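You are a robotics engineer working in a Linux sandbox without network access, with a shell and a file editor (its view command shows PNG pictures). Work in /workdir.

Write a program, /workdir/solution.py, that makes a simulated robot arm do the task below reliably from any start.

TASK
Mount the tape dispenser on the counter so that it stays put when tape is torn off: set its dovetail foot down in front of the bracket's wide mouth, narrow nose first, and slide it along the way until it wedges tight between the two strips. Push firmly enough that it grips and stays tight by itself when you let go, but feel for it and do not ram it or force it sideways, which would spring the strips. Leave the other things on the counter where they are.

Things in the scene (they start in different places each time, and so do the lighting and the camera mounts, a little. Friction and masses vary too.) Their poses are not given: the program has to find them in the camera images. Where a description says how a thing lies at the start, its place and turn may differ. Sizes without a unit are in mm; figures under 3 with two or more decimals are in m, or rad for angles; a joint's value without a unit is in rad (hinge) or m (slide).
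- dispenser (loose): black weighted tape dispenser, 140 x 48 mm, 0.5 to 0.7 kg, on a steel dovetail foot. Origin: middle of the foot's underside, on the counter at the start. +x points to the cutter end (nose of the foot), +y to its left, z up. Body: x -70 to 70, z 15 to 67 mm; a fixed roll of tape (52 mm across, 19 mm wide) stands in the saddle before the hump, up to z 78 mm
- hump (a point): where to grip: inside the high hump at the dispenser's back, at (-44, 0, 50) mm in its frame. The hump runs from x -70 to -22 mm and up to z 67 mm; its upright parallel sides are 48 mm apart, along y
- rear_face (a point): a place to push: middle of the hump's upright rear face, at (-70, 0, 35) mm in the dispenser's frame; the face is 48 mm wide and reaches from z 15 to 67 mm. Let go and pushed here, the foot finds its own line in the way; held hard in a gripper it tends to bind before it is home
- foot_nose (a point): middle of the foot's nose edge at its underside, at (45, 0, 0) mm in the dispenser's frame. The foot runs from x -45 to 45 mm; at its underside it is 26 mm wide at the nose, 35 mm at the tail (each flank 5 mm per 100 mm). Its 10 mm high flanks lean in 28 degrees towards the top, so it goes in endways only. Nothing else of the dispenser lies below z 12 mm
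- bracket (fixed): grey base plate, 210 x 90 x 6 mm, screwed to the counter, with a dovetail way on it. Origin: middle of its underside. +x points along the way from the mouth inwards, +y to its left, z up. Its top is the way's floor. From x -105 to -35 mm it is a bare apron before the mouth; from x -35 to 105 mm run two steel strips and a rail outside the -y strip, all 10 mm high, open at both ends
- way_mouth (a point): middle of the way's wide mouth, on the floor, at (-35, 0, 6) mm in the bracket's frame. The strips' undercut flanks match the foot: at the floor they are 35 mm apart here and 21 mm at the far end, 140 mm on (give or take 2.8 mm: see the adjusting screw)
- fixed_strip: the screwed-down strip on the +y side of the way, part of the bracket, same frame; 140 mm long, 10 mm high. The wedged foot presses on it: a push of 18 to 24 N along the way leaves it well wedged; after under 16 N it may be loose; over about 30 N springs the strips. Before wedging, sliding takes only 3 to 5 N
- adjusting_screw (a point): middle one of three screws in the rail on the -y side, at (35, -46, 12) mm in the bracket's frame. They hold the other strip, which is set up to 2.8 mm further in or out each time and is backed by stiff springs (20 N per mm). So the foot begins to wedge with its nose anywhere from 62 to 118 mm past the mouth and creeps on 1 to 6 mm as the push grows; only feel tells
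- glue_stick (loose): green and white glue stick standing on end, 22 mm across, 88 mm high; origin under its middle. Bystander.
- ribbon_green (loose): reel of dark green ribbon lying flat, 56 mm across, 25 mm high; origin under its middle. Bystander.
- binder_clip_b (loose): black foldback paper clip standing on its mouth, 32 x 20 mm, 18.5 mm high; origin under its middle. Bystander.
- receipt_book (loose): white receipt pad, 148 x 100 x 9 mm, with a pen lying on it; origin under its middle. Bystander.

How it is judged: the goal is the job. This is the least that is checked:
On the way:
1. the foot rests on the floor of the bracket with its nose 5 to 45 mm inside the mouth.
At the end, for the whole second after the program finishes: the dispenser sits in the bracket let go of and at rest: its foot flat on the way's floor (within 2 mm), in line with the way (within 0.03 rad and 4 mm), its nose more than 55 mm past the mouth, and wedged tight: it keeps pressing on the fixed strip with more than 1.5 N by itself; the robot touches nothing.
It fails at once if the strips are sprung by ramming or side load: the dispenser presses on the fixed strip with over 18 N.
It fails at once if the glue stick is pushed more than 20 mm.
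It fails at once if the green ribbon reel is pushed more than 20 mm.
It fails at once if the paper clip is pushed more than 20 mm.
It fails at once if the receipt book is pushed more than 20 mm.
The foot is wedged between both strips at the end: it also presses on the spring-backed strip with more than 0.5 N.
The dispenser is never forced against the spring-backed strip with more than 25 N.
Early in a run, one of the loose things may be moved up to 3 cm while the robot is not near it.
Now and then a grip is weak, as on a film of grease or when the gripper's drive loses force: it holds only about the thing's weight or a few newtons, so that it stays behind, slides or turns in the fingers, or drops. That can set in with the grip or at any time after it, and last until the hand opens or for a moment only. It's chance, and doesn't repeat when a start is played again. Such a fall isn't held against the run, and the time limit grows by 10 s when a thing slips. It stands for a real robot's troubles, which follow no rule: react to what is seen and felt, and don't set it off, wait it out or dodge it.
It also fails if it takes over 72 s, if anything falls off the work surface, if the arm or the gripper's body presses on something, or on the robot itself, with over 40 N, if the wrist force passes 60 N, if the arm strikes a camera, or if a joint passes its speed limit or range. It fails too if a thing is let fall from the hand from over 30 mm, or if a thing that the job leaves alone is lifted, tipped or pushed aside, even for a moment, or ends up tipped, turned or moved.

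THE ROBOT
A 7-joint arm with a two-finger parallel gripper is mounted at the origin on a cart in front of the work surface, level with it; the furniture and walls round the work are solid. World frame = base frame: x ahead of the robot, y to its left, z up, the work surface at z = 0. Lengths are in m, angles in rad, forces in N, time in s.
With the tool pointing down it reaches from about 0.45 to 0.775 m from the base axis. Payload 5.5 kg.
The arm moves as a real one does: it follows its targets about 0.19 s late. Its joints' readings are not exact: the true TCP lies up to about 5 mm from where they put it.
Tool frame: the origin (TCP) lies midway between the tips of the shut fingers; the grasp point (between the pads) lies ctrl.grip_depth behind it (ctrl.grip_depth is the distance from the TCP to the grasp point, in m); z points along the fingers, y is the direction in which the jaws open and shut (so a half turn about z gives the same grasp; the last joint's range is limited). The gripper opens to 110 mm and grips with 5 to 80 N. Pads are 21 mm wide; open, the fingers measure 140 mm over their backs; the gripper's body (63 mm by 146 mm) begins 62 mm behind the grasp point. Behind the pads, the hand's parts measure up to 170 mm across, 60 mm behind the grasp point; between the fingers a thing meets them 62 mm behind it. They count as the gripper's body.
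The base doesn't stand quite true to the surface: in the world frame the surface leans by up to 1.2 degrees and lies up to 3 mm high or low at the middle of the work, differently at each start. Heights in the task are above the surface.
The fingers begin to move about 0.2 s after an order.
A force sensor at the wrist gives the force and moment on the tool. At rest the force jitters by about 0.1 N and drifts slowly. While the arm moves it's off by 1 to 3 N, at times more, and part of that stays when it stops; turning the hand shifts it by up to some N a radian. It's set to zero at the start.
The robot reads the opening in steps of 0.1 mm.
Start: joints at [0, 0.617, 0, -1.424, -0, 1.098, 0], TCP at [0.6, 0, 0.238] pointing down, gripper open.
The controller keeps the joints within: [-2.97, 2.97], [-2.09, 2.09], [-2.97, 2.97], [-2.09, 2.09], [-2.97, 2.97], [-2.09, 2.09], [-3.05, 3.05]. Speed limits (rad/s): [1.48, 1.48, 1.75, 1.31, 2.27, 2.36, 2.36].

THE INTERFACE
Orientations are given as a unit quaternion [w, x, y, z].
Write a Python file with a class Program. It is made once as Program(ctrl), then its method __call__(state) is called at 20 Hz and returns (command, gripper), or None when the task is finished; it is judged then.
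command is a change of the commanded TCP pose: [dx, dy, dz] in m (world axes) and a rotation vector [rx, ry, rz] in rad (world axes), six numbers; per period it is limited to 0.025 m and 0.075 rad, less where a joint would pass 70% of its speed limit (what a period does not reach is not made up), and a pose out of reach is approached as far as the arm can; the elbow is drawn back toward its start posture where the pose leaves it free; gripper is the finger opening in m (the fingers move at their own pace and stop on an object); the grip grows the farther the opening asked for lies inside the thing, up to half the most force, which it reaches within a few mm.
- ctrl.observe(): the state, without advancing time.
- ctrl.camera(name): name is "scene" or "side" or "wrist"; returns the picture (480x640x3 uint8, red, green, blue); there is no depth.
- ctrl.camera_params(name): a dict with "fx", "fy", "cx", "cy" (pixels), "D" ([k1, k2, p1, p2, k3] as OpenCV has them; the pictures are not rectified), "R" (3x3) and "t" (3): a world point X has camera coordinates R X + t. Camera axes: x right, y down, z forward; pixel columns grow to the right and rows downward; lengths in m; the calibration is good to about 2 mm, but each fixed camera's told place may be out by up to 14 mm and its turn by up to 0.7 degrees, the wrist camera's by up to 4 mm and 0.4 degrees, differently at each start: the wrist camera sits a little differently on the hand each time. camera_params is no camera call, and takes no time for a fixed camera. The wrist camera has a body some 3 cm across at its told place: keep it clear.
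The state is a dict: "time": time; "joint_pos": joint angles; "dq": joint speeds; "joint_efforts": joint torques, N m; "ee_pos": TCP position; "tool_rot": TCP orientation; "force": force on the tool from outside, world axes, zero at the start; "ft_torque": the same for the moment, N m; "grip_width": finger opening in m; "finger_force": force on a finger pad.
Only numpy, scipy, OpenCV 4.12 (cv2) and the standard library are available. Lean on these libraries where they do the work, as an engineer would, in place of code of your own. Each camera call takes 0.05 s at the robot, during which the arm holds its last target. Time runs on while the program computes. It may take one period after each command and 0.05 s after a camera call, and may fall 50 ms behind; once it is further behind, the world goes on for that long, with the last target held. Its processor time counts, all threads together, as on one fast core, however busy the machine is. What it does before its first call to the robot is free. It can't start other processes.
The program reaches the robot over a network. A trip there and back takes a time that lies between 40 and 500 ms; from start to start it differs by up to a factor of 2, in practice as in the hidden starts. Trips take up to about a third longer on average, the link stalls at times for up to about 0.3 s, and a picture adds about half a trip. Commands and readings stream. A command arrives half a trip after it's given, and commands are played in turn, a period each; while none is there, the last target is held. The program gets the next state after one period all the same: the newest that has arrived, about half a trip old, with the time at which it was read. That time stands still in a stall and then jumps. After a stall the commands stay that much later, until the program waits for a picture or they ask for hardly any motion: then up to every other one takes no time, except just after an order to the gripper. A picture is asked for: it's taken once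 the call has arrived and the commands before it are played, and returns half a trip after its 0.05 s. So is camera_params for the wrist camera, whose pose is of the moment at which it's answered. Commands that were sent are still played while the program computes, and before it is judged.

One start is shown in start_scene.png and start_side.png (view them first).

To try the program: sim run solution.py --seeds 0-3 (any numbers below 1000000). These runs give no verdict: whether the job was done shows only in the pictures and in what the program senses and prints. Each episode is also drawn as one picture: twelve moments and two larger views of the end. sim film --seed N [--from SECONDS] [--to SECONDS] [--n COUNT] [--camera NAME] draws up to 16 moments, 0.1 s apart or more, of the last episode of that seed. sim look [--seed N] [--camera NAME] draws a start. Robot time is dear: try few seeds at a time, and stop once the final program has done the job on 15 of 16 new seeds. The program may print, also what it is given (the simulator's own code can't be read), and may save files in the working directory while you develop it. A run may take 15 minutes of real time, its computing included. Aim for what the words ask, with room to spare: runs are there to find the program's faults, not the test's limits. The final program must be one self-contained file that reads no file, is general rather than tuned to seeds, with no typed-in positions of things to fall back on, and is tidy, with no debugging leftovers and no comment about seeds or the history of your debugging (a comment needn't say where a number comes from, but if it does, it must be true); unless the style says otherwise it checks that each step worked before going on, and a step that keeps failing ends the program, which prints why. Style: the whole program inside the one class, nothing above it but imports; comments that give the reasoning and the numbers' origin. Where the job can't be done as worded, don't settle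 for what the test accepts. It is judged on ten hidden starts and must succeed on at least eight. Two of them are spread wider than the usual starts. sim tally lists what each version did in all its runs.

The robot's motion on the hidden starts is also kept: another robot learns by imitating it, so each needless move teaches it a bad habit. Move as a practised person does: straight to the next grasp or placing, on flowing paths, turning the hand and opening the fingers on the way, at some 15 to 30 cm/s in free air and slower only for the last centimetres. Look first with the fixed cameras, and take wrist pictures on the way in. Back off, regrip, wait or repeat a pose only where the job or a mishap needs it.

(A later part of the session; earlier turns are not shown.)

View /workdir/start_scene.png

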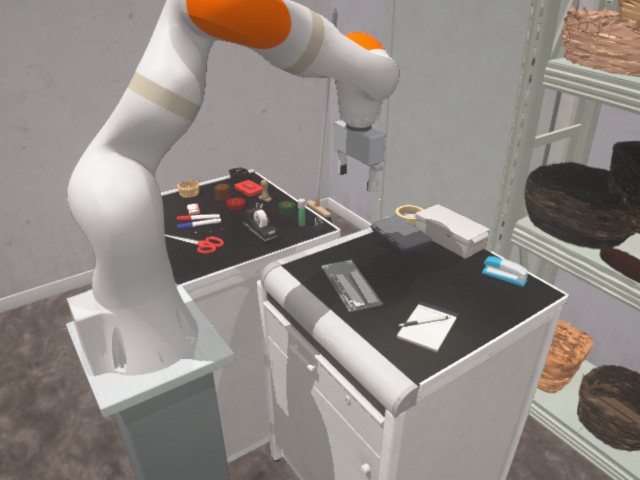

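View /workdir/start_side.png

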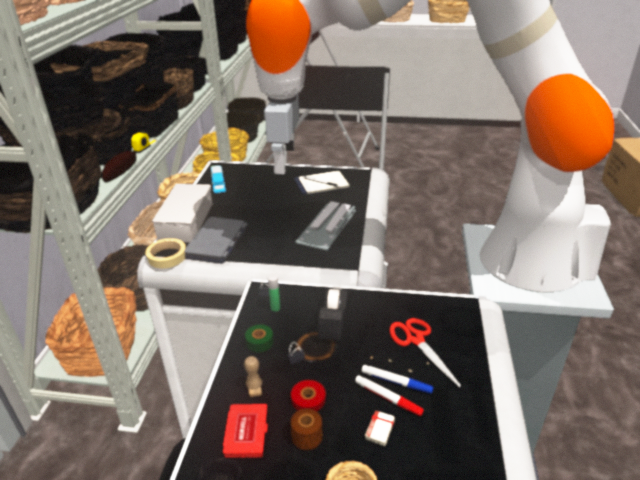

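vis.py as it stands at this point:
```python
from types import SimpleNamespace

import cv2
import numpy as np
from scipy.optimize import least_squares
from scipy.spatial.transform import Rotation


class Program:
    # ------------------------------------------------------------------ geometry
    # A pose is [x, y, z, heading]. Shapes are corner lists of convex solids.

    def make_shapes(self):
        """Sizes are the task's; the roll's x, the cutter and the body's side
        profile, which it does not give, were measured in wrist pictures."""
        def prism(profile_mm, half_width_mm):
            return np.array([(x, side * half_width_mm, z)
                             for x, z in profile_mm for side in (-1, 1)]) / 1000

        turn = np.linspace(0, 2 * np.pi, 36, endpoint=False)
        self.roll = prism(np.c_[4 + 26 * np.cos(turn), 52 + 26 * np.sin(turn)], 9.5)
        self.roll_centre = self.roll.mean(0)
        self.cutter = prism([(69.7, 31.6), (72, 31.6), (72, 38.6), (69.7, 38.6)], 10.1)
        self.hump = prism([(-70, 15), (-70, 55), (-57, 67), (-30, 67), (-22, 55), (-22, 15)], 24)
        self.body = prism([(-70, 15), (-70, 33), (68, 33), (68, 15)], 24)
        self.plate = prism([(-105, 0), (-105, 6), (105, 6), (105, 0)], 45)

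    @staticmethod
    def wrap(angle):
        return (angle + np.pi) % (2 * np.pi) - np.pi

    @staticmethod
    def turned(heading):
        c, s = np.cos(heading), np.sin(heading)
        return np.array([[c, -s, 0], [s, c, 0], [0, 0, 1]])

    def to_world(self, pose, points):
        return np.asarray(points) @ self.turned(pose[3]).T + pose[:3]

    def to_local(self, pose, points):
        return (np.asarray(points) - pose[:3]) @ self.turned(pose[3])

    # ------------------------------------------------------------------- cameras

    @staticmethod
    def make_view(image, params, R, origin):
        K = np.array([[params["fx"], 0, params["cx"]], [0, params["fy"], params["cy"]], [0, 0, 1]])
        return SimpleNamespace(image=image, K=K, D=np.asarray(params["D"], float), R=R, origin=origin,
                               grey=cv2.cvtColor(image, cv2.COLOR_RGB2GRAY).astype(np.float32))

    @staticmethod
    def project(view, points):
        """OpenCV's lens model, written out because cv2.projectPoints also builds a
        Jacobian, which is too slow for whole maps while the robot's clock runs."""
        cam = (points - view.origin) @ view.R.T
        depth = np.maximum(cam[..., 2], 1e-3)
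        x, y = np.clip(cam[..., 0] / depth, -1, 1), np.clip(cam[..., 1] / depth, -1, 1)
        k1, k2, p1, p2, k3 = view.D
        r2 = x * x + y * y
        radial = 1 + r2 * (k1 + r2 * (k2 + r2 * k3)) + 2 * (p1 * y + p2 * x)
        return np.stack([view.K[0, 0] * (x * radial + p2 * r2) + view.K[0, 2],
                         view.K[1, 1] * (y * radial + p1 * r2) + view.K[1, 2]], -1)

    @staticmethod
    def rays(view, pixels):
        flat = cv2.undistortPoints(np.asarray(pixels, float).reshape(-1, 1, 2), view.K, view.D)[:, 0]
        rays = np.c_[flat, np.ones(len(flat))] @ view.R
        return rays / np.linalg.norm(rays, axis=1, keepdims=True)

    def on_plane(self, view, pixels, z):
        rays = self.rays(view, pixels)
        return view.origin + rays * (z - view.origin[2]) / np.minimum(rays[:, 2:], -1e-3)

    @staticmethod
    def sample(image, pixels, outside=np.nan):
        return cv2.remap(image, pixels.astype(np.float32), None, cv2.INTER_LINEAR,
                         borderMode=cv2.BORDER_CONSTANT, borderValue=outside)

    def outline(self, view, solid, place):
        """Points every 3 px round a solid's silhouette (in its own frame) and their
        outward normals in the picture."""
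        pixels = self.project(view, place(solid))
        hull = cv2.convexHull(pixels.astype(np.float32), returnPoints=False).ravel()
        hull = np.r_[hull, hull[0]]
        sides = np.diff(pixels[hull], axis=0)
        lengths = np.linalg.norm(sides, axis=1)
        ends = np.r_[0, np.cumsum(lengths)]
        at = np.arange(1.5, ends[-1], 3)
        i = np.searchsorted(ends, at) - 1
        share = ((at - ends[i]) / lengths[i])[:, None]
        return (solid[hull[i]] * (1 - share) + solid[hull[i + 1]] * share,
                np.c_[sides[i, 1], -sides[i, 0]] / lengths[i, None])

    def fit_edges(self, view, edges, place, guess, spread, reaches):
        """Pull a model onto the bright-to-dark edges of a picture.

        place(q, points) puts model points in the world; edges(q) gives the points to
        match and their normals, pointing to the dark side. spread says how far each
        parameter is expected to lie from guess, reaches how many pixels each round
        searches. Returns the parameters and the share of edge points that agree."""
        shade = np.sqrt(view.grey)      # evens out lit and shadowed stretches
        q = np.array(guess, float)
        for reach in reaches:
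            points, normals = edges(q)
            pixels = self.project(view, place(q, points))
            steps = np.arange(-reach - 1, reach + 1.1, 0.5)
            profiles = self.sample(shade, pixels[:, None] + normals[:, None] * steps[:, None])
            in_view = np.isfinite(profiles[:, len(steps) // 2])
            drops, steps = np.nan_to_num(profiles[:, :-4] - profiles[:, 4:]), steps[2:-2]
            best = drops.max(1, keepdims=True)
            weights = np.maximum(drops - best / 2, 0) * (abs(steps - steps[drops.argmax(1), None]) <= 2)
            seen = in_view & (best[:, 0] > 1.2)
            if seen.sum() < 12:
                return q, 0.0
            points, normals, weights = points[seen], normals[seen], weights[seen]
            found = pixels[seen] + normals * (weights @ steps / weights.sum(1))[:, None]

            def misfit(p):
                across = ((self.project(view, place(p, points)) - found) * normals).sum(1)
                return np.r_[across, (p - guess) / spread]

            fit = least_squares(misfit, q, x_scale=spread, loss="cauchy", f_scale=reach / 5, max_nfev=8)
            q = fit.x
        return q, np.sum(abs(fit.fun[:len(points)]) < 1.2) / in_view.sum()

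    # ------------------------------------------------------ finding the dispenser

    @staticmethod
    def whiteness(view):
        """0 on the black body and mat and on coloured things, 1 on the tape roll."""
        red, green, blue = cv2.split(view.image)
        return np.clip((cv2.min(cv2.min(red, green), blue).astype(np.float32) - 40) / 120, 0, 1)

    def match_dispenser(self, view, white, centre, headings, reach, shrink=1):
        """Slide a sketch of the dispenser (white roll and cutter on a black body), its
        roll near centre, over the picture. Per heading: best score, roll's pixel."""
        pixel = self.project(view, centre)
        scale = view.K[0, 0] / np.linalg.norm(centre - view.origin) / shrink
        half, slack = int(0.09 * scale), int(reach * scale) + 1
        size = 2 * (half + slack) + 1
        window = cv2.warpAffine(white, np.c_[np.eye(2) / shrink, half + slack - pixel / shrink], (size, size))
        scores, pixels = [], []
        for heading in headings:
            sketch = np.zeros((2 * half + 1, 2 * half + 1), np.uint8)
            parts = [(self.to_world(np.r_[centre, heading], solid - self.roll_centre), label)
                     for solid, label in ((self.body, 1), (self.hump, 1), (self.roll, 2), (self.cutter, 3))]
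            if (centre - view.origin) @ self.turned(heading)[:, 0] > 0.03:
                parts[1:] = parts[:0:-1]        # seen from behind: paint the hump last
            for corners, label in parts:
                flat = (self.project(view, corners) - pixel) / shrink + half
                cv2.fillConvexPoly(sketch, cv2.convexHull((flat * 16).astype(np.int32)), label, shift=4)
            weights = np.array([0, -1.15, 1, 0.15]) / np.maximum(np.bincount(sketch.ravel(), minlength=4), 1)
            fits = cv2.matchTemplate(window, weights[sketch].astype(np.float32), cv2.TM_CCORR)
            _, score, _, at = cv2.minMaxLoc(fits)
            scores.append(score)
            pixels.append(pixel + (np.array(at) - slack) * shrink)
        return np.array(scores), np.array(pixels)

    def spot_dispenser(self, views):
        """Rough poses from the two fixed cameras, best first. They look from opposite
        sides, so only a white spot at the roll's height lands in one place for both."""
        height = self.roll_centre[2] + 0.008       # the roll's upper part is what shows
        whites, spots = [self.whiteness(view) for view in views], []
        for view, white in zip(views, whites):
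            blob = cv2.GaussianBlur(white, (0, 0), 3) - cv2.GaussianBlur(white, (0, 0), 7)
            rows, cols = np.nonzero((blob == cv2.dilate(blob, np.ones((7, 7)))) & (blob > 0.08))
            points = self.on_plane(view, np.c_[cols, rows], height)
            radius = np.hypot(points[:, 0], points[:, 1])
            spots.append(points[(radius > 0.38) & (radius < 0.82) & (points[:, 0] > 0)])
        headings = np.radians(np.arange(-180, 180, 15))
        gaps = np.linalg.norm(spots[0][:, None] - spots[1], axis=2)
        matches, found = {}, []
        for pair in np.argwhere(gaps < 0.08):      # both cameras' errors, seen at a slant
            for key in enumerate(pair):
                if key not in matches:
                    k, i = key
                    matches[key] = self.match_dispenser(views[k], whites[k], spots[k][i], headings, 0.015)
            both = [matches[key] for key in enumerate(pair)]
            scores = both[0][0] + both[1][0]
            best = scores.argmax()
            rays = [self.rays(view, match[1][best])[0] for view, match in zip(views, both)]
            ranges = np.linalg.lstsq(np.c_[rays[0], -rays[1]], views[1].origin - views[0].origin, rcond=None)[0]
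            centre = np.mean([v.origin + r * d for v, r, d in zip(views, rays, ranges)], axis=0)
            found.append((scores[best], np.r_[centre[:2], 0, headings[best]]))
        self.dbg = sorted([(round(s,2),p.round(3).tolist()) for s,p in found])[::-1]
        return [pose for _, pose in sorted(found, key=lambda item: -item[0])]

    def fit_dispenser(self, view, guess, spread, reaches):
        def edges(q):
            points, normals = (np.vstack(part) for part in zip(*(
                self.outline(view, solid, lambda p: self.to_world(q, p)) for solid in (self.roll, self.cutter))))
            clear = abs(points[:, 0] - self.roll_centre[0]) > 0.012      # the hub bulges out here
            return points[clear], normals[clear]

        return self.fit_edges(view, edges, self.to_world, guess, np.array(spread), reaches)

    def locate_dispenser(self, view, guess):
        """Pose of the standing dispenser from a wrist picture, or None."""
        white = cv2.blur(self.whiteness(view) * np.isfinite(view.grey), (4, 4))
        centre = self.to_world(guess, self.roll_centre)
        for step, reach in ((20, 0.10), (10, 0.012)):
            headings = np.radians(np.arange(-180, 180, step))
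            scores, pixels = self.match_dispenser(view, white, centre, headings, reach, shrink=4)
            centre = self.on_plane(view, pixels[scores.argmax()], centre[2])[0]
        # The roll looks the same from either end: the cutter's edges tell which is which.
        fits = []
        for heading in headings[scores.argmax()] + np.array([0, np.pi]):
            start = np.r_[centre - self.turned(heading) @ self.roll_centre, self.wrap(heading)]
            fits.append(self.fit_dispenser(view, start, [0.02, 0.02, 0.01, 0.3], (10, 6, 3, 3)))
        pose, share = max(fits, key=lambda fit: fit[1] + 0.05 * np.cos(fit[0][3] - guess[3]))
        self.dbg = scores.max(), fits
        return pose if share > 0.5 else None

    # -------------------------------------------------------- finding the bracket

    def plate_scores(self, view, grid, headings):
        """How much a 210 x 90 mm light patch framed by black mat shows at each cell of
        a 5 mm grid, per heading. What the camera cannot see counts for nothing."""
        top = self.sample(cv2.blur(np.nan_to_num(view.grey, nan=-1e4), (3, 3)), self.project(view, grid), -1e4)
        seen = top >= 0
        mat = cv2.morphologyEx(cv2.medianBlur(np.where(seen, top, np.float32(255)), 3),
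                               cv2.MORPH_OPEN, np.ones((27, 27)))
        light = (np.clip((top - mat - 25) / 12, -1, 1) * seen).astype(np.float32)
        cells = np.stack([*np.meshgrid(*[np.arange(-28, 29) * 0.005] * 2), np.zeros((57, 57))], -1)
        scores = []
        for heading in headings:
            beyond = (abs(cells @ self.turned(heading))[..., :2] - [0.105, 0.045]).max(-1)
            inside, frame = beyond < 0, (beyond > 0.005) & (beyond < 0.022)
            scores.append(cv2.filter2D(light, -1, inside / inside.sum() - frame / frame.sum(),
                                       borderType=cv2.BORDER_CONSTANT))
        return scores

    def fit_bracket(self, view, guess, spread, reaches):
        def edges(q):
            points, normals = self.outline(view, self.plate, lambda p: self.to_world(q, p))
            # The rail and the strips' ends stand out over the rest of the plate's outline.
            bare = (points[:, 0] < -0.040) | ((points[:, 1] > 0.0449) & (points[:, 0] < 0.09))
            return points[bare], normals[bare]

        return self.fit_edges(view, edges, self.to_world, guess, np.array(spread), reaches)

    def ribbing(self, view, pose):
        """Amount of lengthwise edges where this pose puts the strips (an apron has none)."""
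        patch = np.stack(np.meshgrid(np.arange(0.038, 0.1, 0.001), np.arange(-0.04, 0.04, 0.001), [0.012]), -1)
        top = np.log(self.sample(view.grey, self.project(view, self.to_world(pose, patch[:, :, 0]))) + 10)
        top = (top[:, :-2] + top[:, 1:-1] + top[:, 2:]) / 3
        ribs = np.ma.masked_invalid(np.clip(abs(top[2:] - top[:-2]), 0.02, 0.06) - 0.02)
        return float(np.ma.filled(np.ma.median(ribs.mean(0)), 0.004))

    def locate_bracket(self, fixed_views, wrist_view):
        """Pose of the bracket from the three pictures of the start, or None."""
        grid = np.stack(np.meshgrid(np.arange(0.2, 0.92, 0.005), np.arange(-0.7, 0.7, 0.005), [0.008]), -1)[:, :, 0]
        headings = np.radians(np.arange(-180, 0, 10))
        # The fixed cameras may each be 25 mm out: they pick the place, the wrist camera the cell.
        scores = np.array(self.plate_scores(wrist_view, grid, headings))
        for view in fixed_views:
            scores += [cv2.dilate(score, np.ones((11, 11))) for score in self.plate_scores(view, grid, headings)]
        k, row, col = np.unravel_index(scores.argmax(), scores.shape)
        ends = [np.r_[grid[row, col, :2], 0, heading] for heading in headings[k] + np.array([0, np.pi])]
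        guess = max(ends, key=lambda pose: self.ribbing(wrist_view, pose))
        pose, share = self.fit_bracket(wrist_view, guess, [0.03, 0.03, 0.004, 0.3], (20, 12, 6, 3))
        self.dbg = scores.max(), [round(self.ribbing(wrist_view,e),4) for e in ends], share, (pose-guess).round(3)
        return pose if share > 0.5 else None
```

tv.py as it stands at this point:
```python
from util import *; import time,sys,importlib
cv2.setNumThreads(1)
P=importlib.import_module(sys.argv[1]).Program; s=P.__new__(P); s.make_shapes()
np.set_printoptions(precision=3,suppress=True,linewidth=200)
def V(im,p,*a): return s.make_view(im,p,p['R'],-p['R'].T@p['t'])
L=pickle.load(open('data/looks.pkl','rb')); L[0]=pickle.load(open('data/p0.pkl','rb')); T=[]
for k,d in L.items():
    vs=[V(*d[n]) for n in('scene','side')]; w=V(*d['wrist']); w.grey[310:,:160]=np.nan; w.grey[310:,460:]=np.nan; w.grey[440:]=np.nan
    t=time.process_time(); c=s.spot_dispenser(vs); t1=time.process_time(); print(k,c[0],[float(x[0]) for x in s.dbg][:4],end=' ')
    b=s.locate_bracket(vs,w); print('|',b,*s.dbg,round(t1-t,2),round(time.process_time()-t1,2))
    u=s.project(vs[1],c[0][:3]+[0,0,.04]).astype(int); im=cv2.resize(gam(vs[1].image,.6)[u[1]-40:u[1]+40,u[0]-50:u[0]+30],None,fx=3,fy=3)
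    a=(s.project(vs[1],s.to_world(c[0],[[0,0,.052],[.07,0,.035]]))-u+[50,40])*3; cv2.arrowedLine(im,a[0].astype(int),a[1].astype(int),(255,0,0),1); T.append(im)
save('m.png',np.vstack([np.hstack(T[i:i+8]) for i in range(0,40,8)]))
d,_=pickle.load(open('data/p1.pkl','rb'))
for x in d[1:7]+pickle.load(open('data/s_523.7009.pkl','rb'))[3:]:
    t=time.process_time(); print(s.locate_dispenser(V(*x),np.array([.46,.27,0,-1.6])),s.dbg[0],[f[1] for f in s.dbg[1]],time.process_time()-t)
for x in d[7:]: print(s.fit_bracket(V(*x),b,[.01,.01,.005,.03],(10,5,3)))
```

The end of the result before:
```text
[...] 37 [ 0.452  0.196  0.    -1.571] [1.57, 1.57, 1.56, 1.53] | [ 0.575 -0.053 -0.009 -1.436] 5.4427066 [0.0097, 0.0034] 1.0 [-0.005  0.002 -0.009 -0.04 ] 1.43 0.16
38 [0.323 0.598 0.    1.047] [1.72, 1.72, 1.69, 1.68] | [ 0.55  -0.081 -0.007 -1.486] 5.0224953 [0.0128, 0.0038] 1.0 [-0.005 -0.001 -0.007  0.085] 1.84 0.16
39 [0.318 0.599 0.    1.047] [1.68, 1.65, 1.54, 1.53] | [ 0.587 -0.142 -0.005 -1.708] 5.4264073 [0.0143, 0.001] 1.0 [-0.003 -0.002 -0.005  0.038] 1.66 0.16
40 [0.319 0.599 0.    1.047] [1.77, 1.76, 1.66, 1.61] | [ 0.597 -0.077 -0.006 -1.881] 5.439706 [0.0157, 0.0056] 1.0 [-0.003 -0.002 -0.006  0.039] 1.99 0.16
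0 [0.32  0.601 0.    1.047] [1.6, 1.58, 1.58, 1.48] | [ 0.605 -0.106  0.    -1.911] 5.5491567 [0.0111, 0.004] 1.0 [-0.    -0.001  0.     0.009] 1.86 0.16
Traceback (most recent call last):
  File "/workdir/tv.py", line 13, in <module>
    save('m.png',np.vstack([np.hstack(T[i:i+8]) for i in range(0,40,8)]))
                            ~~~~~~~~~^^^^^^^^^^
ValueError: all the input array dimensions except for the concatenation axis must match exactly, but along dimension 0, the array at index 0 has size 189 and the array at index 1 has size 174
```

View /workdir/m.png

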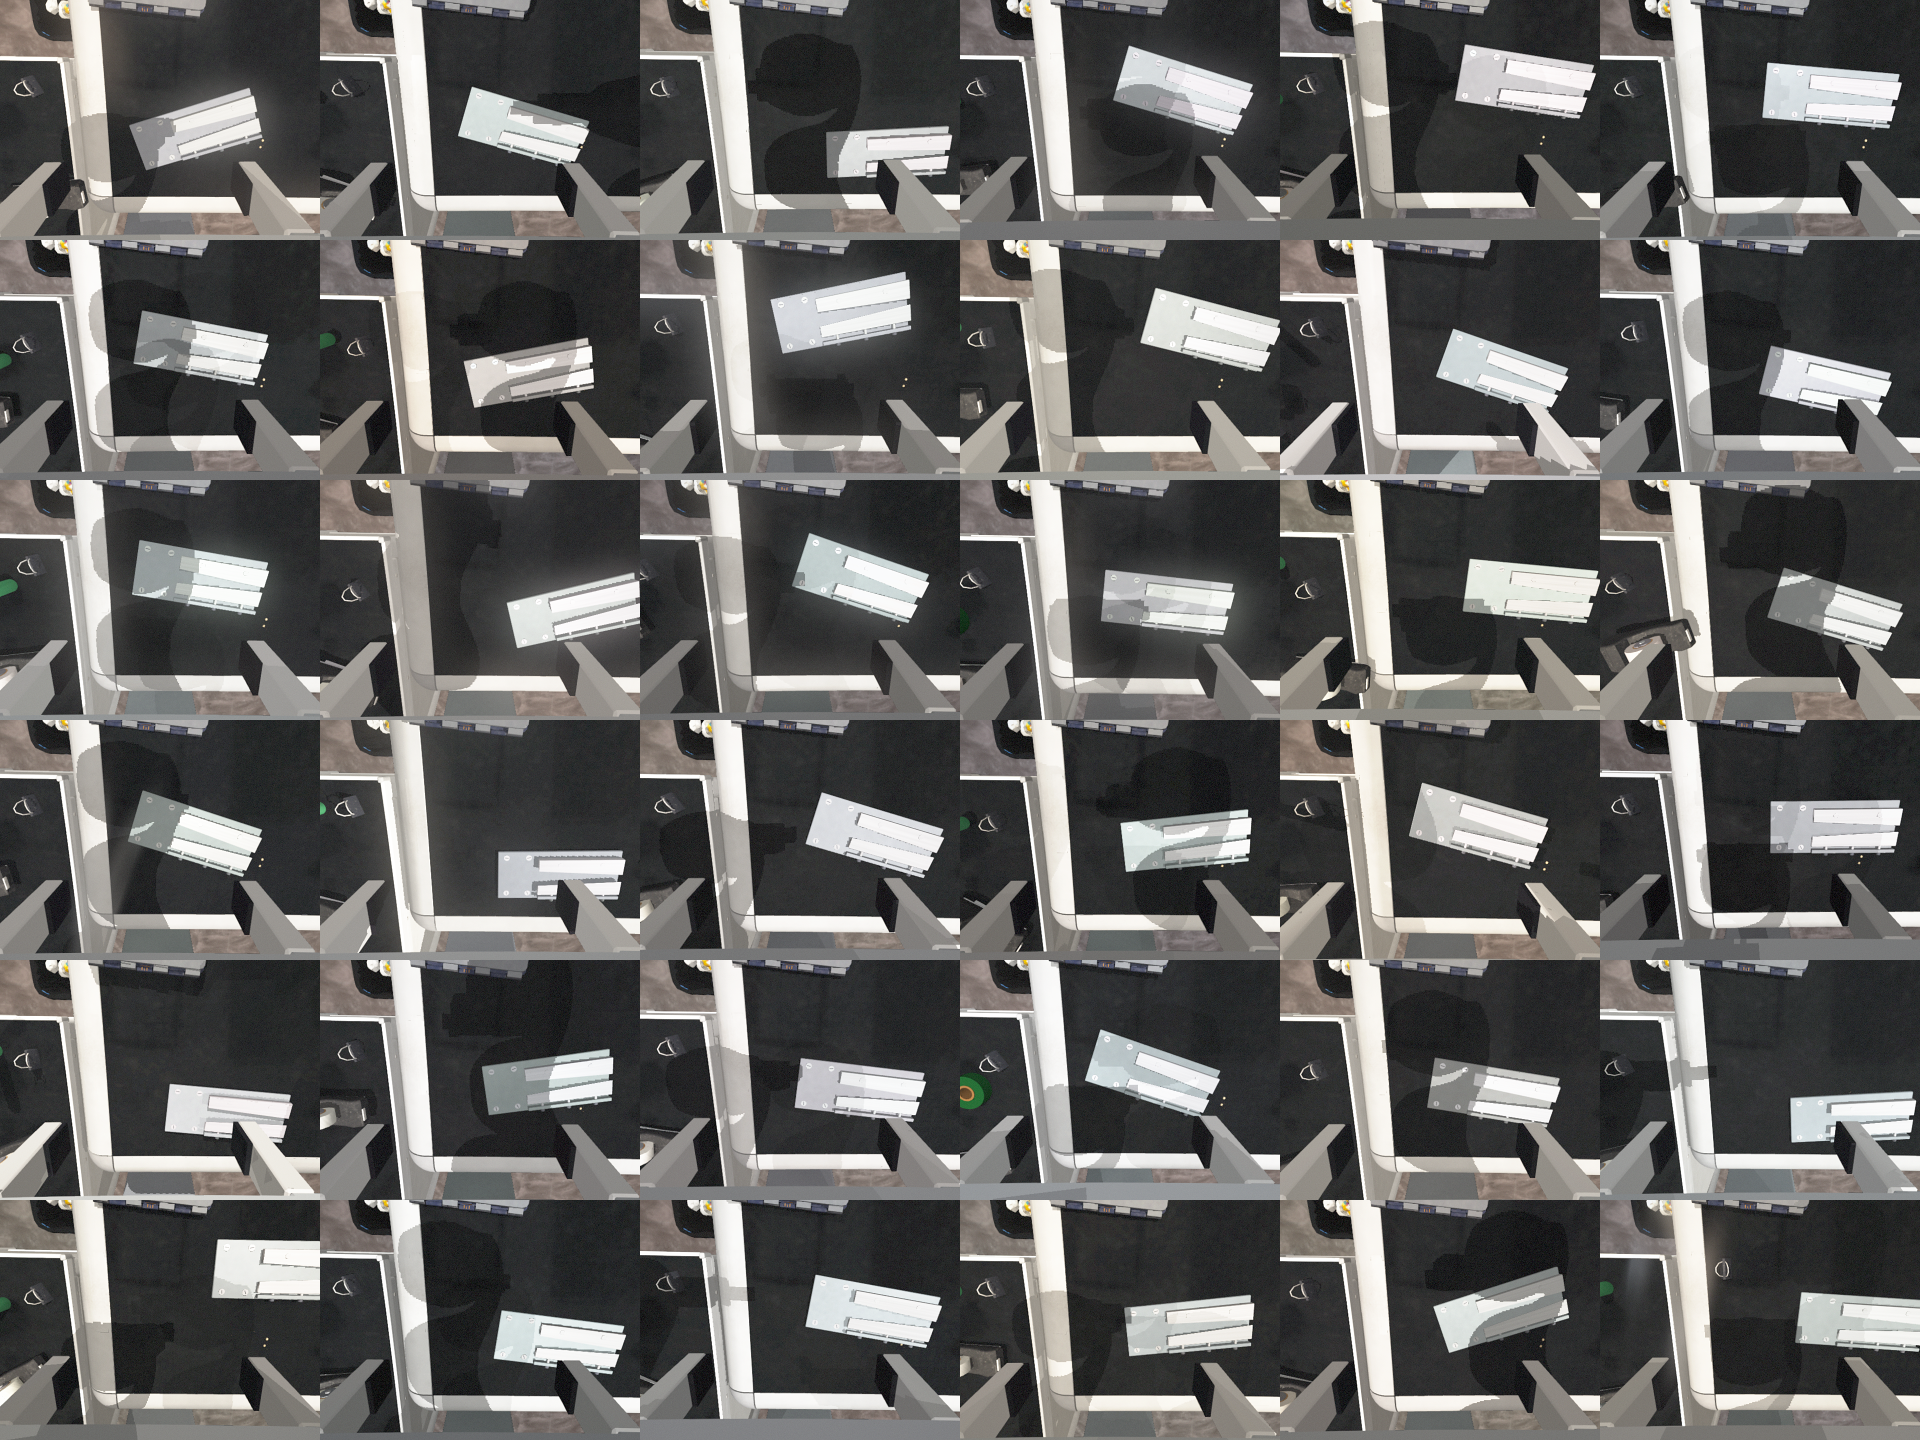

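```bash
cd /workdir; python3 - <<'E'
s=open('vis.py').read()
a=s.index('    @staticmethod\n    def whiteness'); b=s.index('    def fit_dispenser')
s=s[:a]+'''    @staticmethod
    def tones(view):
        """Two maps from 0 to 1: white (as the tape roll is) and anything but black."""
        red, green, blue = cv2.split(view.image)
        low = cv2.min(cv2.min(red, green), blue).astype(np.float32)
        high = cv2.max(cv2.max(red, green), blue).astype(np.float32)
        pale = low - 2 * np.maximum(0.75 * high - low, 0)
        return np.clip(cv2.merge([(pale - 40) / 120, (high - 40) / 100]), 0, 1)

    def match_dispenser(self, view, tones, centre, headings, reach, shrink=1):
        """Slide a sketch of the dispenser (white roll and cutter on a black body), its
        roll near centre, over the picture. Per heading: best score, roll's pixel."""
        pixel = self.project(view, centre)
        scale = view.K[0, 0] / np.linalg.norm(centre - view.origin) / shrink
        half, slack = int(0.09 * scale), int(reach * scale) + 1
        size = 2 * (half + slack) + 1
        window = cv2.warpAffine(tones, np.c_[np.eye(2) / shrink, half + slack - pixel / shrink], (size, size))
        # Weights on the two tones for: nothing, body, roll, cutter, a rim round the roll.
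        worth = np.array([[0, 0], [0, -1], [1, 0], [0.15, 0], [-0.6, 0]])
        scores, pixels = [], []
        for heading in headings:
            pose = np.r_[centre - self.turned(heading) @ self.roll_centre, heading]
            parts = [(self.hump, 1), (self.roll, 2), (self.cutter, 3)]
            if self.to_local(pose, view.origin)[0] < -0.03:
                parts.reverse()         # seen from behind, the hump is nearest
            sketch = np.zeros((2 * half + 1, 2 * half + 1), np.uint8)
            for solid, label in [(self.body, 1)] + parts:
                flat = (self.project(view, self.to_world(pose, solid)) - pixel) / shrink + half
                cv2.fillConvexPoly(sketch, cv2.convexHull(np.rint(flat).astype(np.int32)), label)
            sketch[(cv2.dilate((sketch == 2).view(np.uint8), np.ones((7, 7))) > 0) & (sketch < 2)] = 4
            weights = worth / np.maximum(np.bincount(sketch.ravel(), minlength=5), 1)[:, None]
            fits = cv2.matchTemplate(window, weights.astype(np.float32)[sketch], cv2.TM_CCORR)
            _, score, _, at = cv2.minMaxLoc(fits)
            scores.append(score)
            pixels.append(pixel + (np.array(at) - slack) * shrink)
        return np.array(scores), np.array(pixels)

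    def spot_dispenser(self, views):
        """Rough poses from the two fixed cameras, best first: white spots whose rays meet
        within reach at the roll's height, ranked by how well the sketch fits there."""
        tones, rays = [self.tones(view) for view in views], []
        for view, tone in zip(views, tones):
            blob = cv2.GaussianBlur(tone[..., 0], (0, 0), 3.5) - cv2.GaussianBlur(tone[..., 0], (0, 0), 8)
            rows, cols = np.nonzero((blob == cv2.dilate(blob, np.ones((7, 7)))) & (blob > 0.08))
            rays.append(self.rays(view, np.c_[cols, rows]))
        a, b, base = rays[0][:, None], rays[1][None], views[1].origin - views[0].origin
        cos = (a * b).sum(-1)
        on_a = views[0].origin + a * ((a @ base - cos * (b @ base)) / (1 - cos ** 2))[..., None]
        on_b = views[1].origin + b * ((cos * (a @ base) - b @ base) / (1 - cos ** 2))[..., None]
        middle = (on_a + on_b) / 2
        miss = np.hypot(np.linalg.norm(on_a - on_b, axis=-1), middle[..., 2] - 0.056)
        radius = np.hypot(middle[..., 0], middle[..., 1])
        miss[(radius < 0.40) | (radius > 0.80) | (middle[..., 0] < 0)] = np.inf
        headings, found = np.radians(np.arange(-180, 180, 15)), []
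        for i, j in np.argwhere(miss < 0.025):
            sc=[self.match_dispenser(view, tone, point[i, j], headings, 0.010)[0]
                         for view, tone, point in zip(views, tones, (on_a, on_b))]
            scores = sum(sc)
            found.append((scores.max() - 10 * miss[i, j], np.r_[middle[i, j, :2], 0, headings[scores.argmax()]],miss[i,j],middle[i,j,2],sc[0].max(),sc[1].max(),scores.max()-scores[(scores.argmax()+np.arange(9,16))%24].max()))
        found.sort(key=lambda item: -item[0]); self.dbg=found
        return [f[1] for f in found]

'''+s[b:]
s=s.replace("white = cv2.blur(self.whiteness(view) * np.isfinite(view.grey), (4, 4))","tones = cv2.blur(self.tones(view) * np.isfinite(view.grey)[..., None], (3, 3))").replace("view, white, centre, headings, reach, shrink=4","view, tones, centre, headings, reach, shrink=4")
s=s.replace('''        for view in fixed_views:
            scores += [cv2.dilate(score, np.ones((11, 11))) for score in self.plate_scores(view, grid, headings)]
''','''        fixed_scores = [self.plate_scores(view, grid, headings) for view in fixed_views]
        for maps in fixed_scores:
            scores += [cv2.dilate(score, np.ones((17, 17))) for score in maps]
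''').replace('''        self.dbg = scores.max(), [round''','''        # Shift each fixed camera so that it sees the plate where the wrist camera does.
        near = np.linalg.norm(grid - grid[row, col], axis=-1) < 0.06
        for view, maps in zip(fixed_views, fixed_scores):
            weights = np.maximum(maps[k][near] - maps[k][near].max() + 0.1, 0)
            view.origin[:2] += pose[:2] - np.average(grid[near], 0, weights)[:2]
        self.dbg = scores.max(), [round''')
open('vis.py','w').write(s)
t=open('tv.py').read()
a=t.index('    t=time.process_time(); c='); b=t.index('    u=s.project')
t=t[:a]+'''    b=s.locate_bracket(vs,w)
    if k: vs=[V(*d[n]) for n in('scene','side')]
    t=time.process_time(); c=s.spot_dispenser(vs); print(k,len(c),round(time.process_time()-t,2),*[np.hstack(f) for f in s.dbg[:2]])
'''+t[b:]
t=t.replace("gam(vs[1].image,.6)[u[1]-40:u[1]+40,u[0]-50:u[0]+30]","cv2.getRectSubPix(gam(vs[1].image,.6),(80,80),(u[0]-10.5,u[1]-.5))")
open('tv.py','w').write(t)
E
python3 tv.py vis
```

View /workdir/m.png

```text
1 24 1.17 [ 1.145  0.465  0.227  0.    -1.571  0.009  0.057  0.597  0.663  0.47 ] [ 1.087  0.548 -0.199  0.     1.047  0.013  0.066  0.606  0.698  0.429]
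2 21 1.0 [ 1.104  0.514 -0.21   0.     1.309  0.006  0.061  0.655  0.591  0.382] [ 1.063  0.439  0.272  0.    -2.094  0.015  0.059  0.574  0.738  0.471]
3 22 1.05 [ 0.767  0.511  0.03   0.    -1.571  0.021  0.075  0.615  0.648  0.107] [ 0.712  0.512 -0.269  0.     0.262  0.019  0.04   0.464  0.556  0.303]
4 21 0.98 [ 0.954  0.586 -0.226  0.    -2.88   0.01   0.046  0.403  0.698  0.503] [0.531 0.646 0.048 0.    0.524 0.02  0.047 0.424 0.576 0.016]
5 25 1.2 [ 1.049  0.451  0.29   0.    -1.833  0.018  0.062  0.579  0.759  0.487] [ 0.93   0.566 -0.111  0.     0.785  0.007  0.057  0.659  0.586  0.24 ]
6 30 1.43 [ 1.133  0.468  0.229  0.    -1.309  0.01   0.058  0.519  0.749  0.466] [ 0.83   0.555 -0.079  0.     0.     0.003  0.057  0.492  0.524  0.623]
7 27 1.32 [ 1.042  0.497  0.337  0.    -1.571  0.024  0.065  0.48   0.802  0.281] [ 0.967  0.493  0.324  0.    -1.571  0.023  0.073  0.477  0.725  0.202]
8 19 0.91 [ 0.931  0.52  -0.213  0.     0.262  0.011  0.054  0.442  0.668  0.387] [ 0.849  0.451  0.336  0.    -1.833  0.021  0.064  0.416  0.709  0.193]
9 29 1.43 [ 1.092  0.407  0.315  0.    -1.833  0.015  0.063  0.585  0.684  0.406] [ 1.036  0.626 -0.201  0.    -2.88   0.012  0.059  0.661  0.624  0.325]
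10 18 0.85 [ 0.584  0.579  0.056  0.    -1.833  0.007  0.063  0.45   0.541  0.012] [ 0.345  0.559 -0.12   0.     0.524  0.02   0.054  0.446  0.277  0.33 ]
11 23 1.08 [ 1.067  0.52  -0.228  0.     1.047  0.007  0.049  0.667  0.638  0.443] [0.905 0.532 0.07  0.    1.047 0.007 0.049 0.624 0.57  0.152]
12 31 1.46 [ 1.021  0.514 -0.242  0.     1.047  0.015  0.052  0.678  0.625  0.439] [0.964 0.503 0.052 0.    0.785 0.011 0.054 0.593 0.612 0.184]
13 29 1.4 [ 1.048  0.507 -0.209  0.     0.     0.025  0.07   0.651  0.759  0.533] [ 0.967  0.586 -0.198  0.    -2.88   0.017  0.059  0.658  0.656  0.256]
14 23 1.1 [ 1.03   0.421  0.268  0.    -1.833  0.02   0.059  0.545  0.735  0.573] [0.72  0.468 0.05  0.    1.309 0.021 0.072 0.399 0.786 0.03 ]
15 26 1.24 [ 1.262  0.514 -0.224  0.    -0.262  0.004  0.059  0.638  0.739  0.639] [0.897 0.577 0.063 0.    1.047 0.003 0.053 0.544 0.615 0.105]
16 34 1.55 [ 1.116  0.437  0.31   0.    -1.571  0.024  0.066  0.542  0.824  0.464] [ 1.094  0.537 -0.219  0.     1.047  0.009  0.063  0.619  0.696  0.417]
17 22 1.04 [ 1.067  0.525 -0.263  0.     0.     0.013  0.043  0.618  0.606  0.583] [ 1.043  0.465  0.225  0.    -1.833  0.014  0.057  0.578  0.652  0.354]
18 25 1.17 [ 1.146  0.538  0.221  0.    -1.309  0.004  0.052  0.448  0.737  0.468] [ 0.786  0.537  0.209  0.    -1.047  0.012  0.061  0.454  0.581  0.207]
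19 23 1.07 [ 1.072  0.504 -0.185  0.     0.262  0.017  0.066  0.579  0.753  0.581] [ 1.015  0.52  -0.205  0.     1.047  0.021  0.065  0.621  0.753  0.287]
20 26 1.21 [ 1.273  0.453  0.318  0.    -1.833  0.019  0.06   0.694  0.767  0.334] [ 1.265  0.449  0.306  0.    -1.833  0.018  0.067  0.685  0.763  0.31 ]
21 22 1.03 [ 1.082  0.498 -0.234  0.     0.     0.008  0.051  0.625  0.708  0.645] [ 0.956  0.591  0.058  0.    -1.833  0.01   0.057  0.595  0.67   0.175]
22 18 0.86 [ 0.865  0.418  0.265  0.    -2.094  0.012  0.062  0.507  0.577  0.456] [ 0.633  0.337  0.537  0.    -1.833  0.025  0.033  0.361  0.522  0.29 ]
23 21 0.98 [ 0.877  0.499 -0.202  0.     0.     0.017  0.073  0.489  0.707  0.517] [ 0.848  0.574 -0.191  0.    -2.88   0.024  0.058  0.553  0.697  0.337]
24 25 1.17 [ 1.175  0.54  -0.247  0.     0.     0.011  0.047  0.65   0.742  0.449] [ 0.93   0.532 -0.205  0.     0.     0.019  0.066  0.495  0.731  0.609]
25 16 0.77 [0.953 0.471 0.06  0.    1.309 0.007 0.054 0.614 0.528 0.156] [ 0.846  0.525  0.062  0.    -1.833  0.013  0.053  0.537  0.606  0.082]
26 24 1.14 [ 1.219  0.541 -0.234  0.     0.262  0.015  0.043  0.642  0.724  0.545] [ 1.188  0.528  0.274  0.    -1.571  0.025  0.06   0.636  0.801  0.668]
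27 29 1.38 [ 1.166  0.468  0.291  0.    -1.571  0.02   0.06   0.642  0.817  0.523] [ 1.151  0.49  -0.22   0.     0.262  0.011  0.053  0.671  0.702  0.602]
28 33 1.56 [ 0.998  0.484 -0.184  0.     0.262  0.012  0.068  0.477  0.792  0.564] [ 0.605  0.541 -0.033  0.     0.524  0.007  0.059  0.423  0.331  0.342]
29 29 1.39 [ 0.969  0.519 -0.227  0.     1.047  0.007  0.06   0.655  0.569  0.388] [0.635 0.491 0.041 0.    1.309 0.021 0.073 0.608 0.447 0.125]
30 28 1.34 [ 0.907  0.497  0.047  0.    -1.571  0.023  0.069  0.645  0.777  0.076] [ 0.747  0.647  0.355  0.    -0.262  0.004  0.06   0.615  0.457  0.593]
31 21 1.01 [ 0.715  0.593 -0.147  0.    -0.262  0.01   0.052  0.452  0.51   0.672] [0.491 0.651 0.013 0.    2.356 0.018 0.07  0.43  0.791 0.012]
32 24 1.17 [ 1.077  0.546  0.046  0.    -1.833  0.006  0.061  0.649  0.766  0.08 ] [ 0.87   0.474 -0.108  0.     0.524  0.003  0.059  0.577  0.427  0.549]
33 21 1.01 [ 1.032  0.439  0.303  0.    -2.094  0.013  0.06   0.491  0.671  0.425] [ 0.706  0.596  0.063  0.    -1.833  0.005  0.056  0.48   0.523  0.078]
34 24 1.11 [0.637 0.507 0.057 0.    0.785 0.011 0.056 0.366 0.524 0.183] [ 0.599  0.533 -0.238  0.     0.262  0.012  0.047  0.341  0.422  0.368]
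35 21 1.0 [ 1.097  0.452  0.292  0.    -1.833  0.021  0.062  0.594  0.794  0.493] [1.058 0.515 0.061 0.    0.785 0.004 0.052 0.602 0.656 0.342]
36 27 1.26 [ 0.977  0.509 -0.138  0.     0.524  0.003  0.054  0.65   0.515  0.687] [ 0.953  0.567  0.038  0.    -1.833  0.014  0.068  0.673  0.761  0.145]
37 20 0.93 [ 0.951  0.5    0.219  0.    -1.571  0.007  0.049  0.371  0.664  0.527] [ 0.66   0.52  -0.206  0.     0.     0.017  0.072  0.314  0.706  0.372]
38 29 1.36 [ 1.22   0.519 -0.21   0.     1.047  0.006  0.055  0.612  0.749  0.415] [ 1.099  0.425  0.328  0.    -1.571  0.023  0.067  0.543  0.84   0.291]
39 20 0.94 [ 0.747  0.539 -0.247  0.     0.262  0.016  0.04   0.417  0.516  0.467] [ 0.58   0.529 -0.188  0.     0.262  0.019  0.071  0.303  0.469  0.613]
40 26 1.23 [ 1.138  0.442  0.275  0.    -1.833  0.013  0.059  0.619  0.706  0.541] [ 1.054  0.513 -0.209  0.    -0.262  0.011  0.064  0.483  0.732  0.514]
0 28 1.39 [ 0.939  0.56  -0.244  0.     0.262  0.004  0.052  0.368  0.729  0.394] [ 0.926  0.463  0.269  0.    -2.094  0.017  0.069  0.45   0.642  0.49 ]
[ 0.455  0.258  0.003 -2.204] 0.7947490215301514 [np.float64(0.9404761904761905), np.float64(0.6235294117647059)] 0.10464469099999718
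[ 0.459  0.24   0.003 -2.206] 0.8017359375953674 [np.float64(0.9012345679012346), np.float64(0.5975609756097561)] 0.09696448199999708
[ 0.458  0.237  0.001 -2.212] 0.8493810892105103 [np.float64(0.8301886792452831), np.float64(0.5887850467289719)] 0.11471151300000315
[ 0.458  0.241  0.003 -2.206] 0.6699930429458618 [np.float64(0.9122807017543859), np.float64(0.5818181818181818)] 0.12807727799999924
[ 0.461  0.242  0.004 -2.201] 0.7870186567306519 [np.float64(0.7857142857142857), np.float64(1.0)] 0.12498271400000505
[ 0.457  0.241  0.002 -2.201] 0.7798476219177246 [np.float64(0.9594594594594594), np.float64(0.64)] 0.08707581999999547
None 0.6537768840789795 [np.float64(0.4), np.float64(0.35555555555555557)] 0.1046485809999993
(array([ 0.606, -0.107, -0.001, -1.912]), np.float64(1.0))
(array([ 0.606, -0.108, -0.   , -1.912]), np.float64(0.9799196787148594))
(array([ 0.604, -0.107, -0.   , -1.909]), np.float64(0.90625))
```

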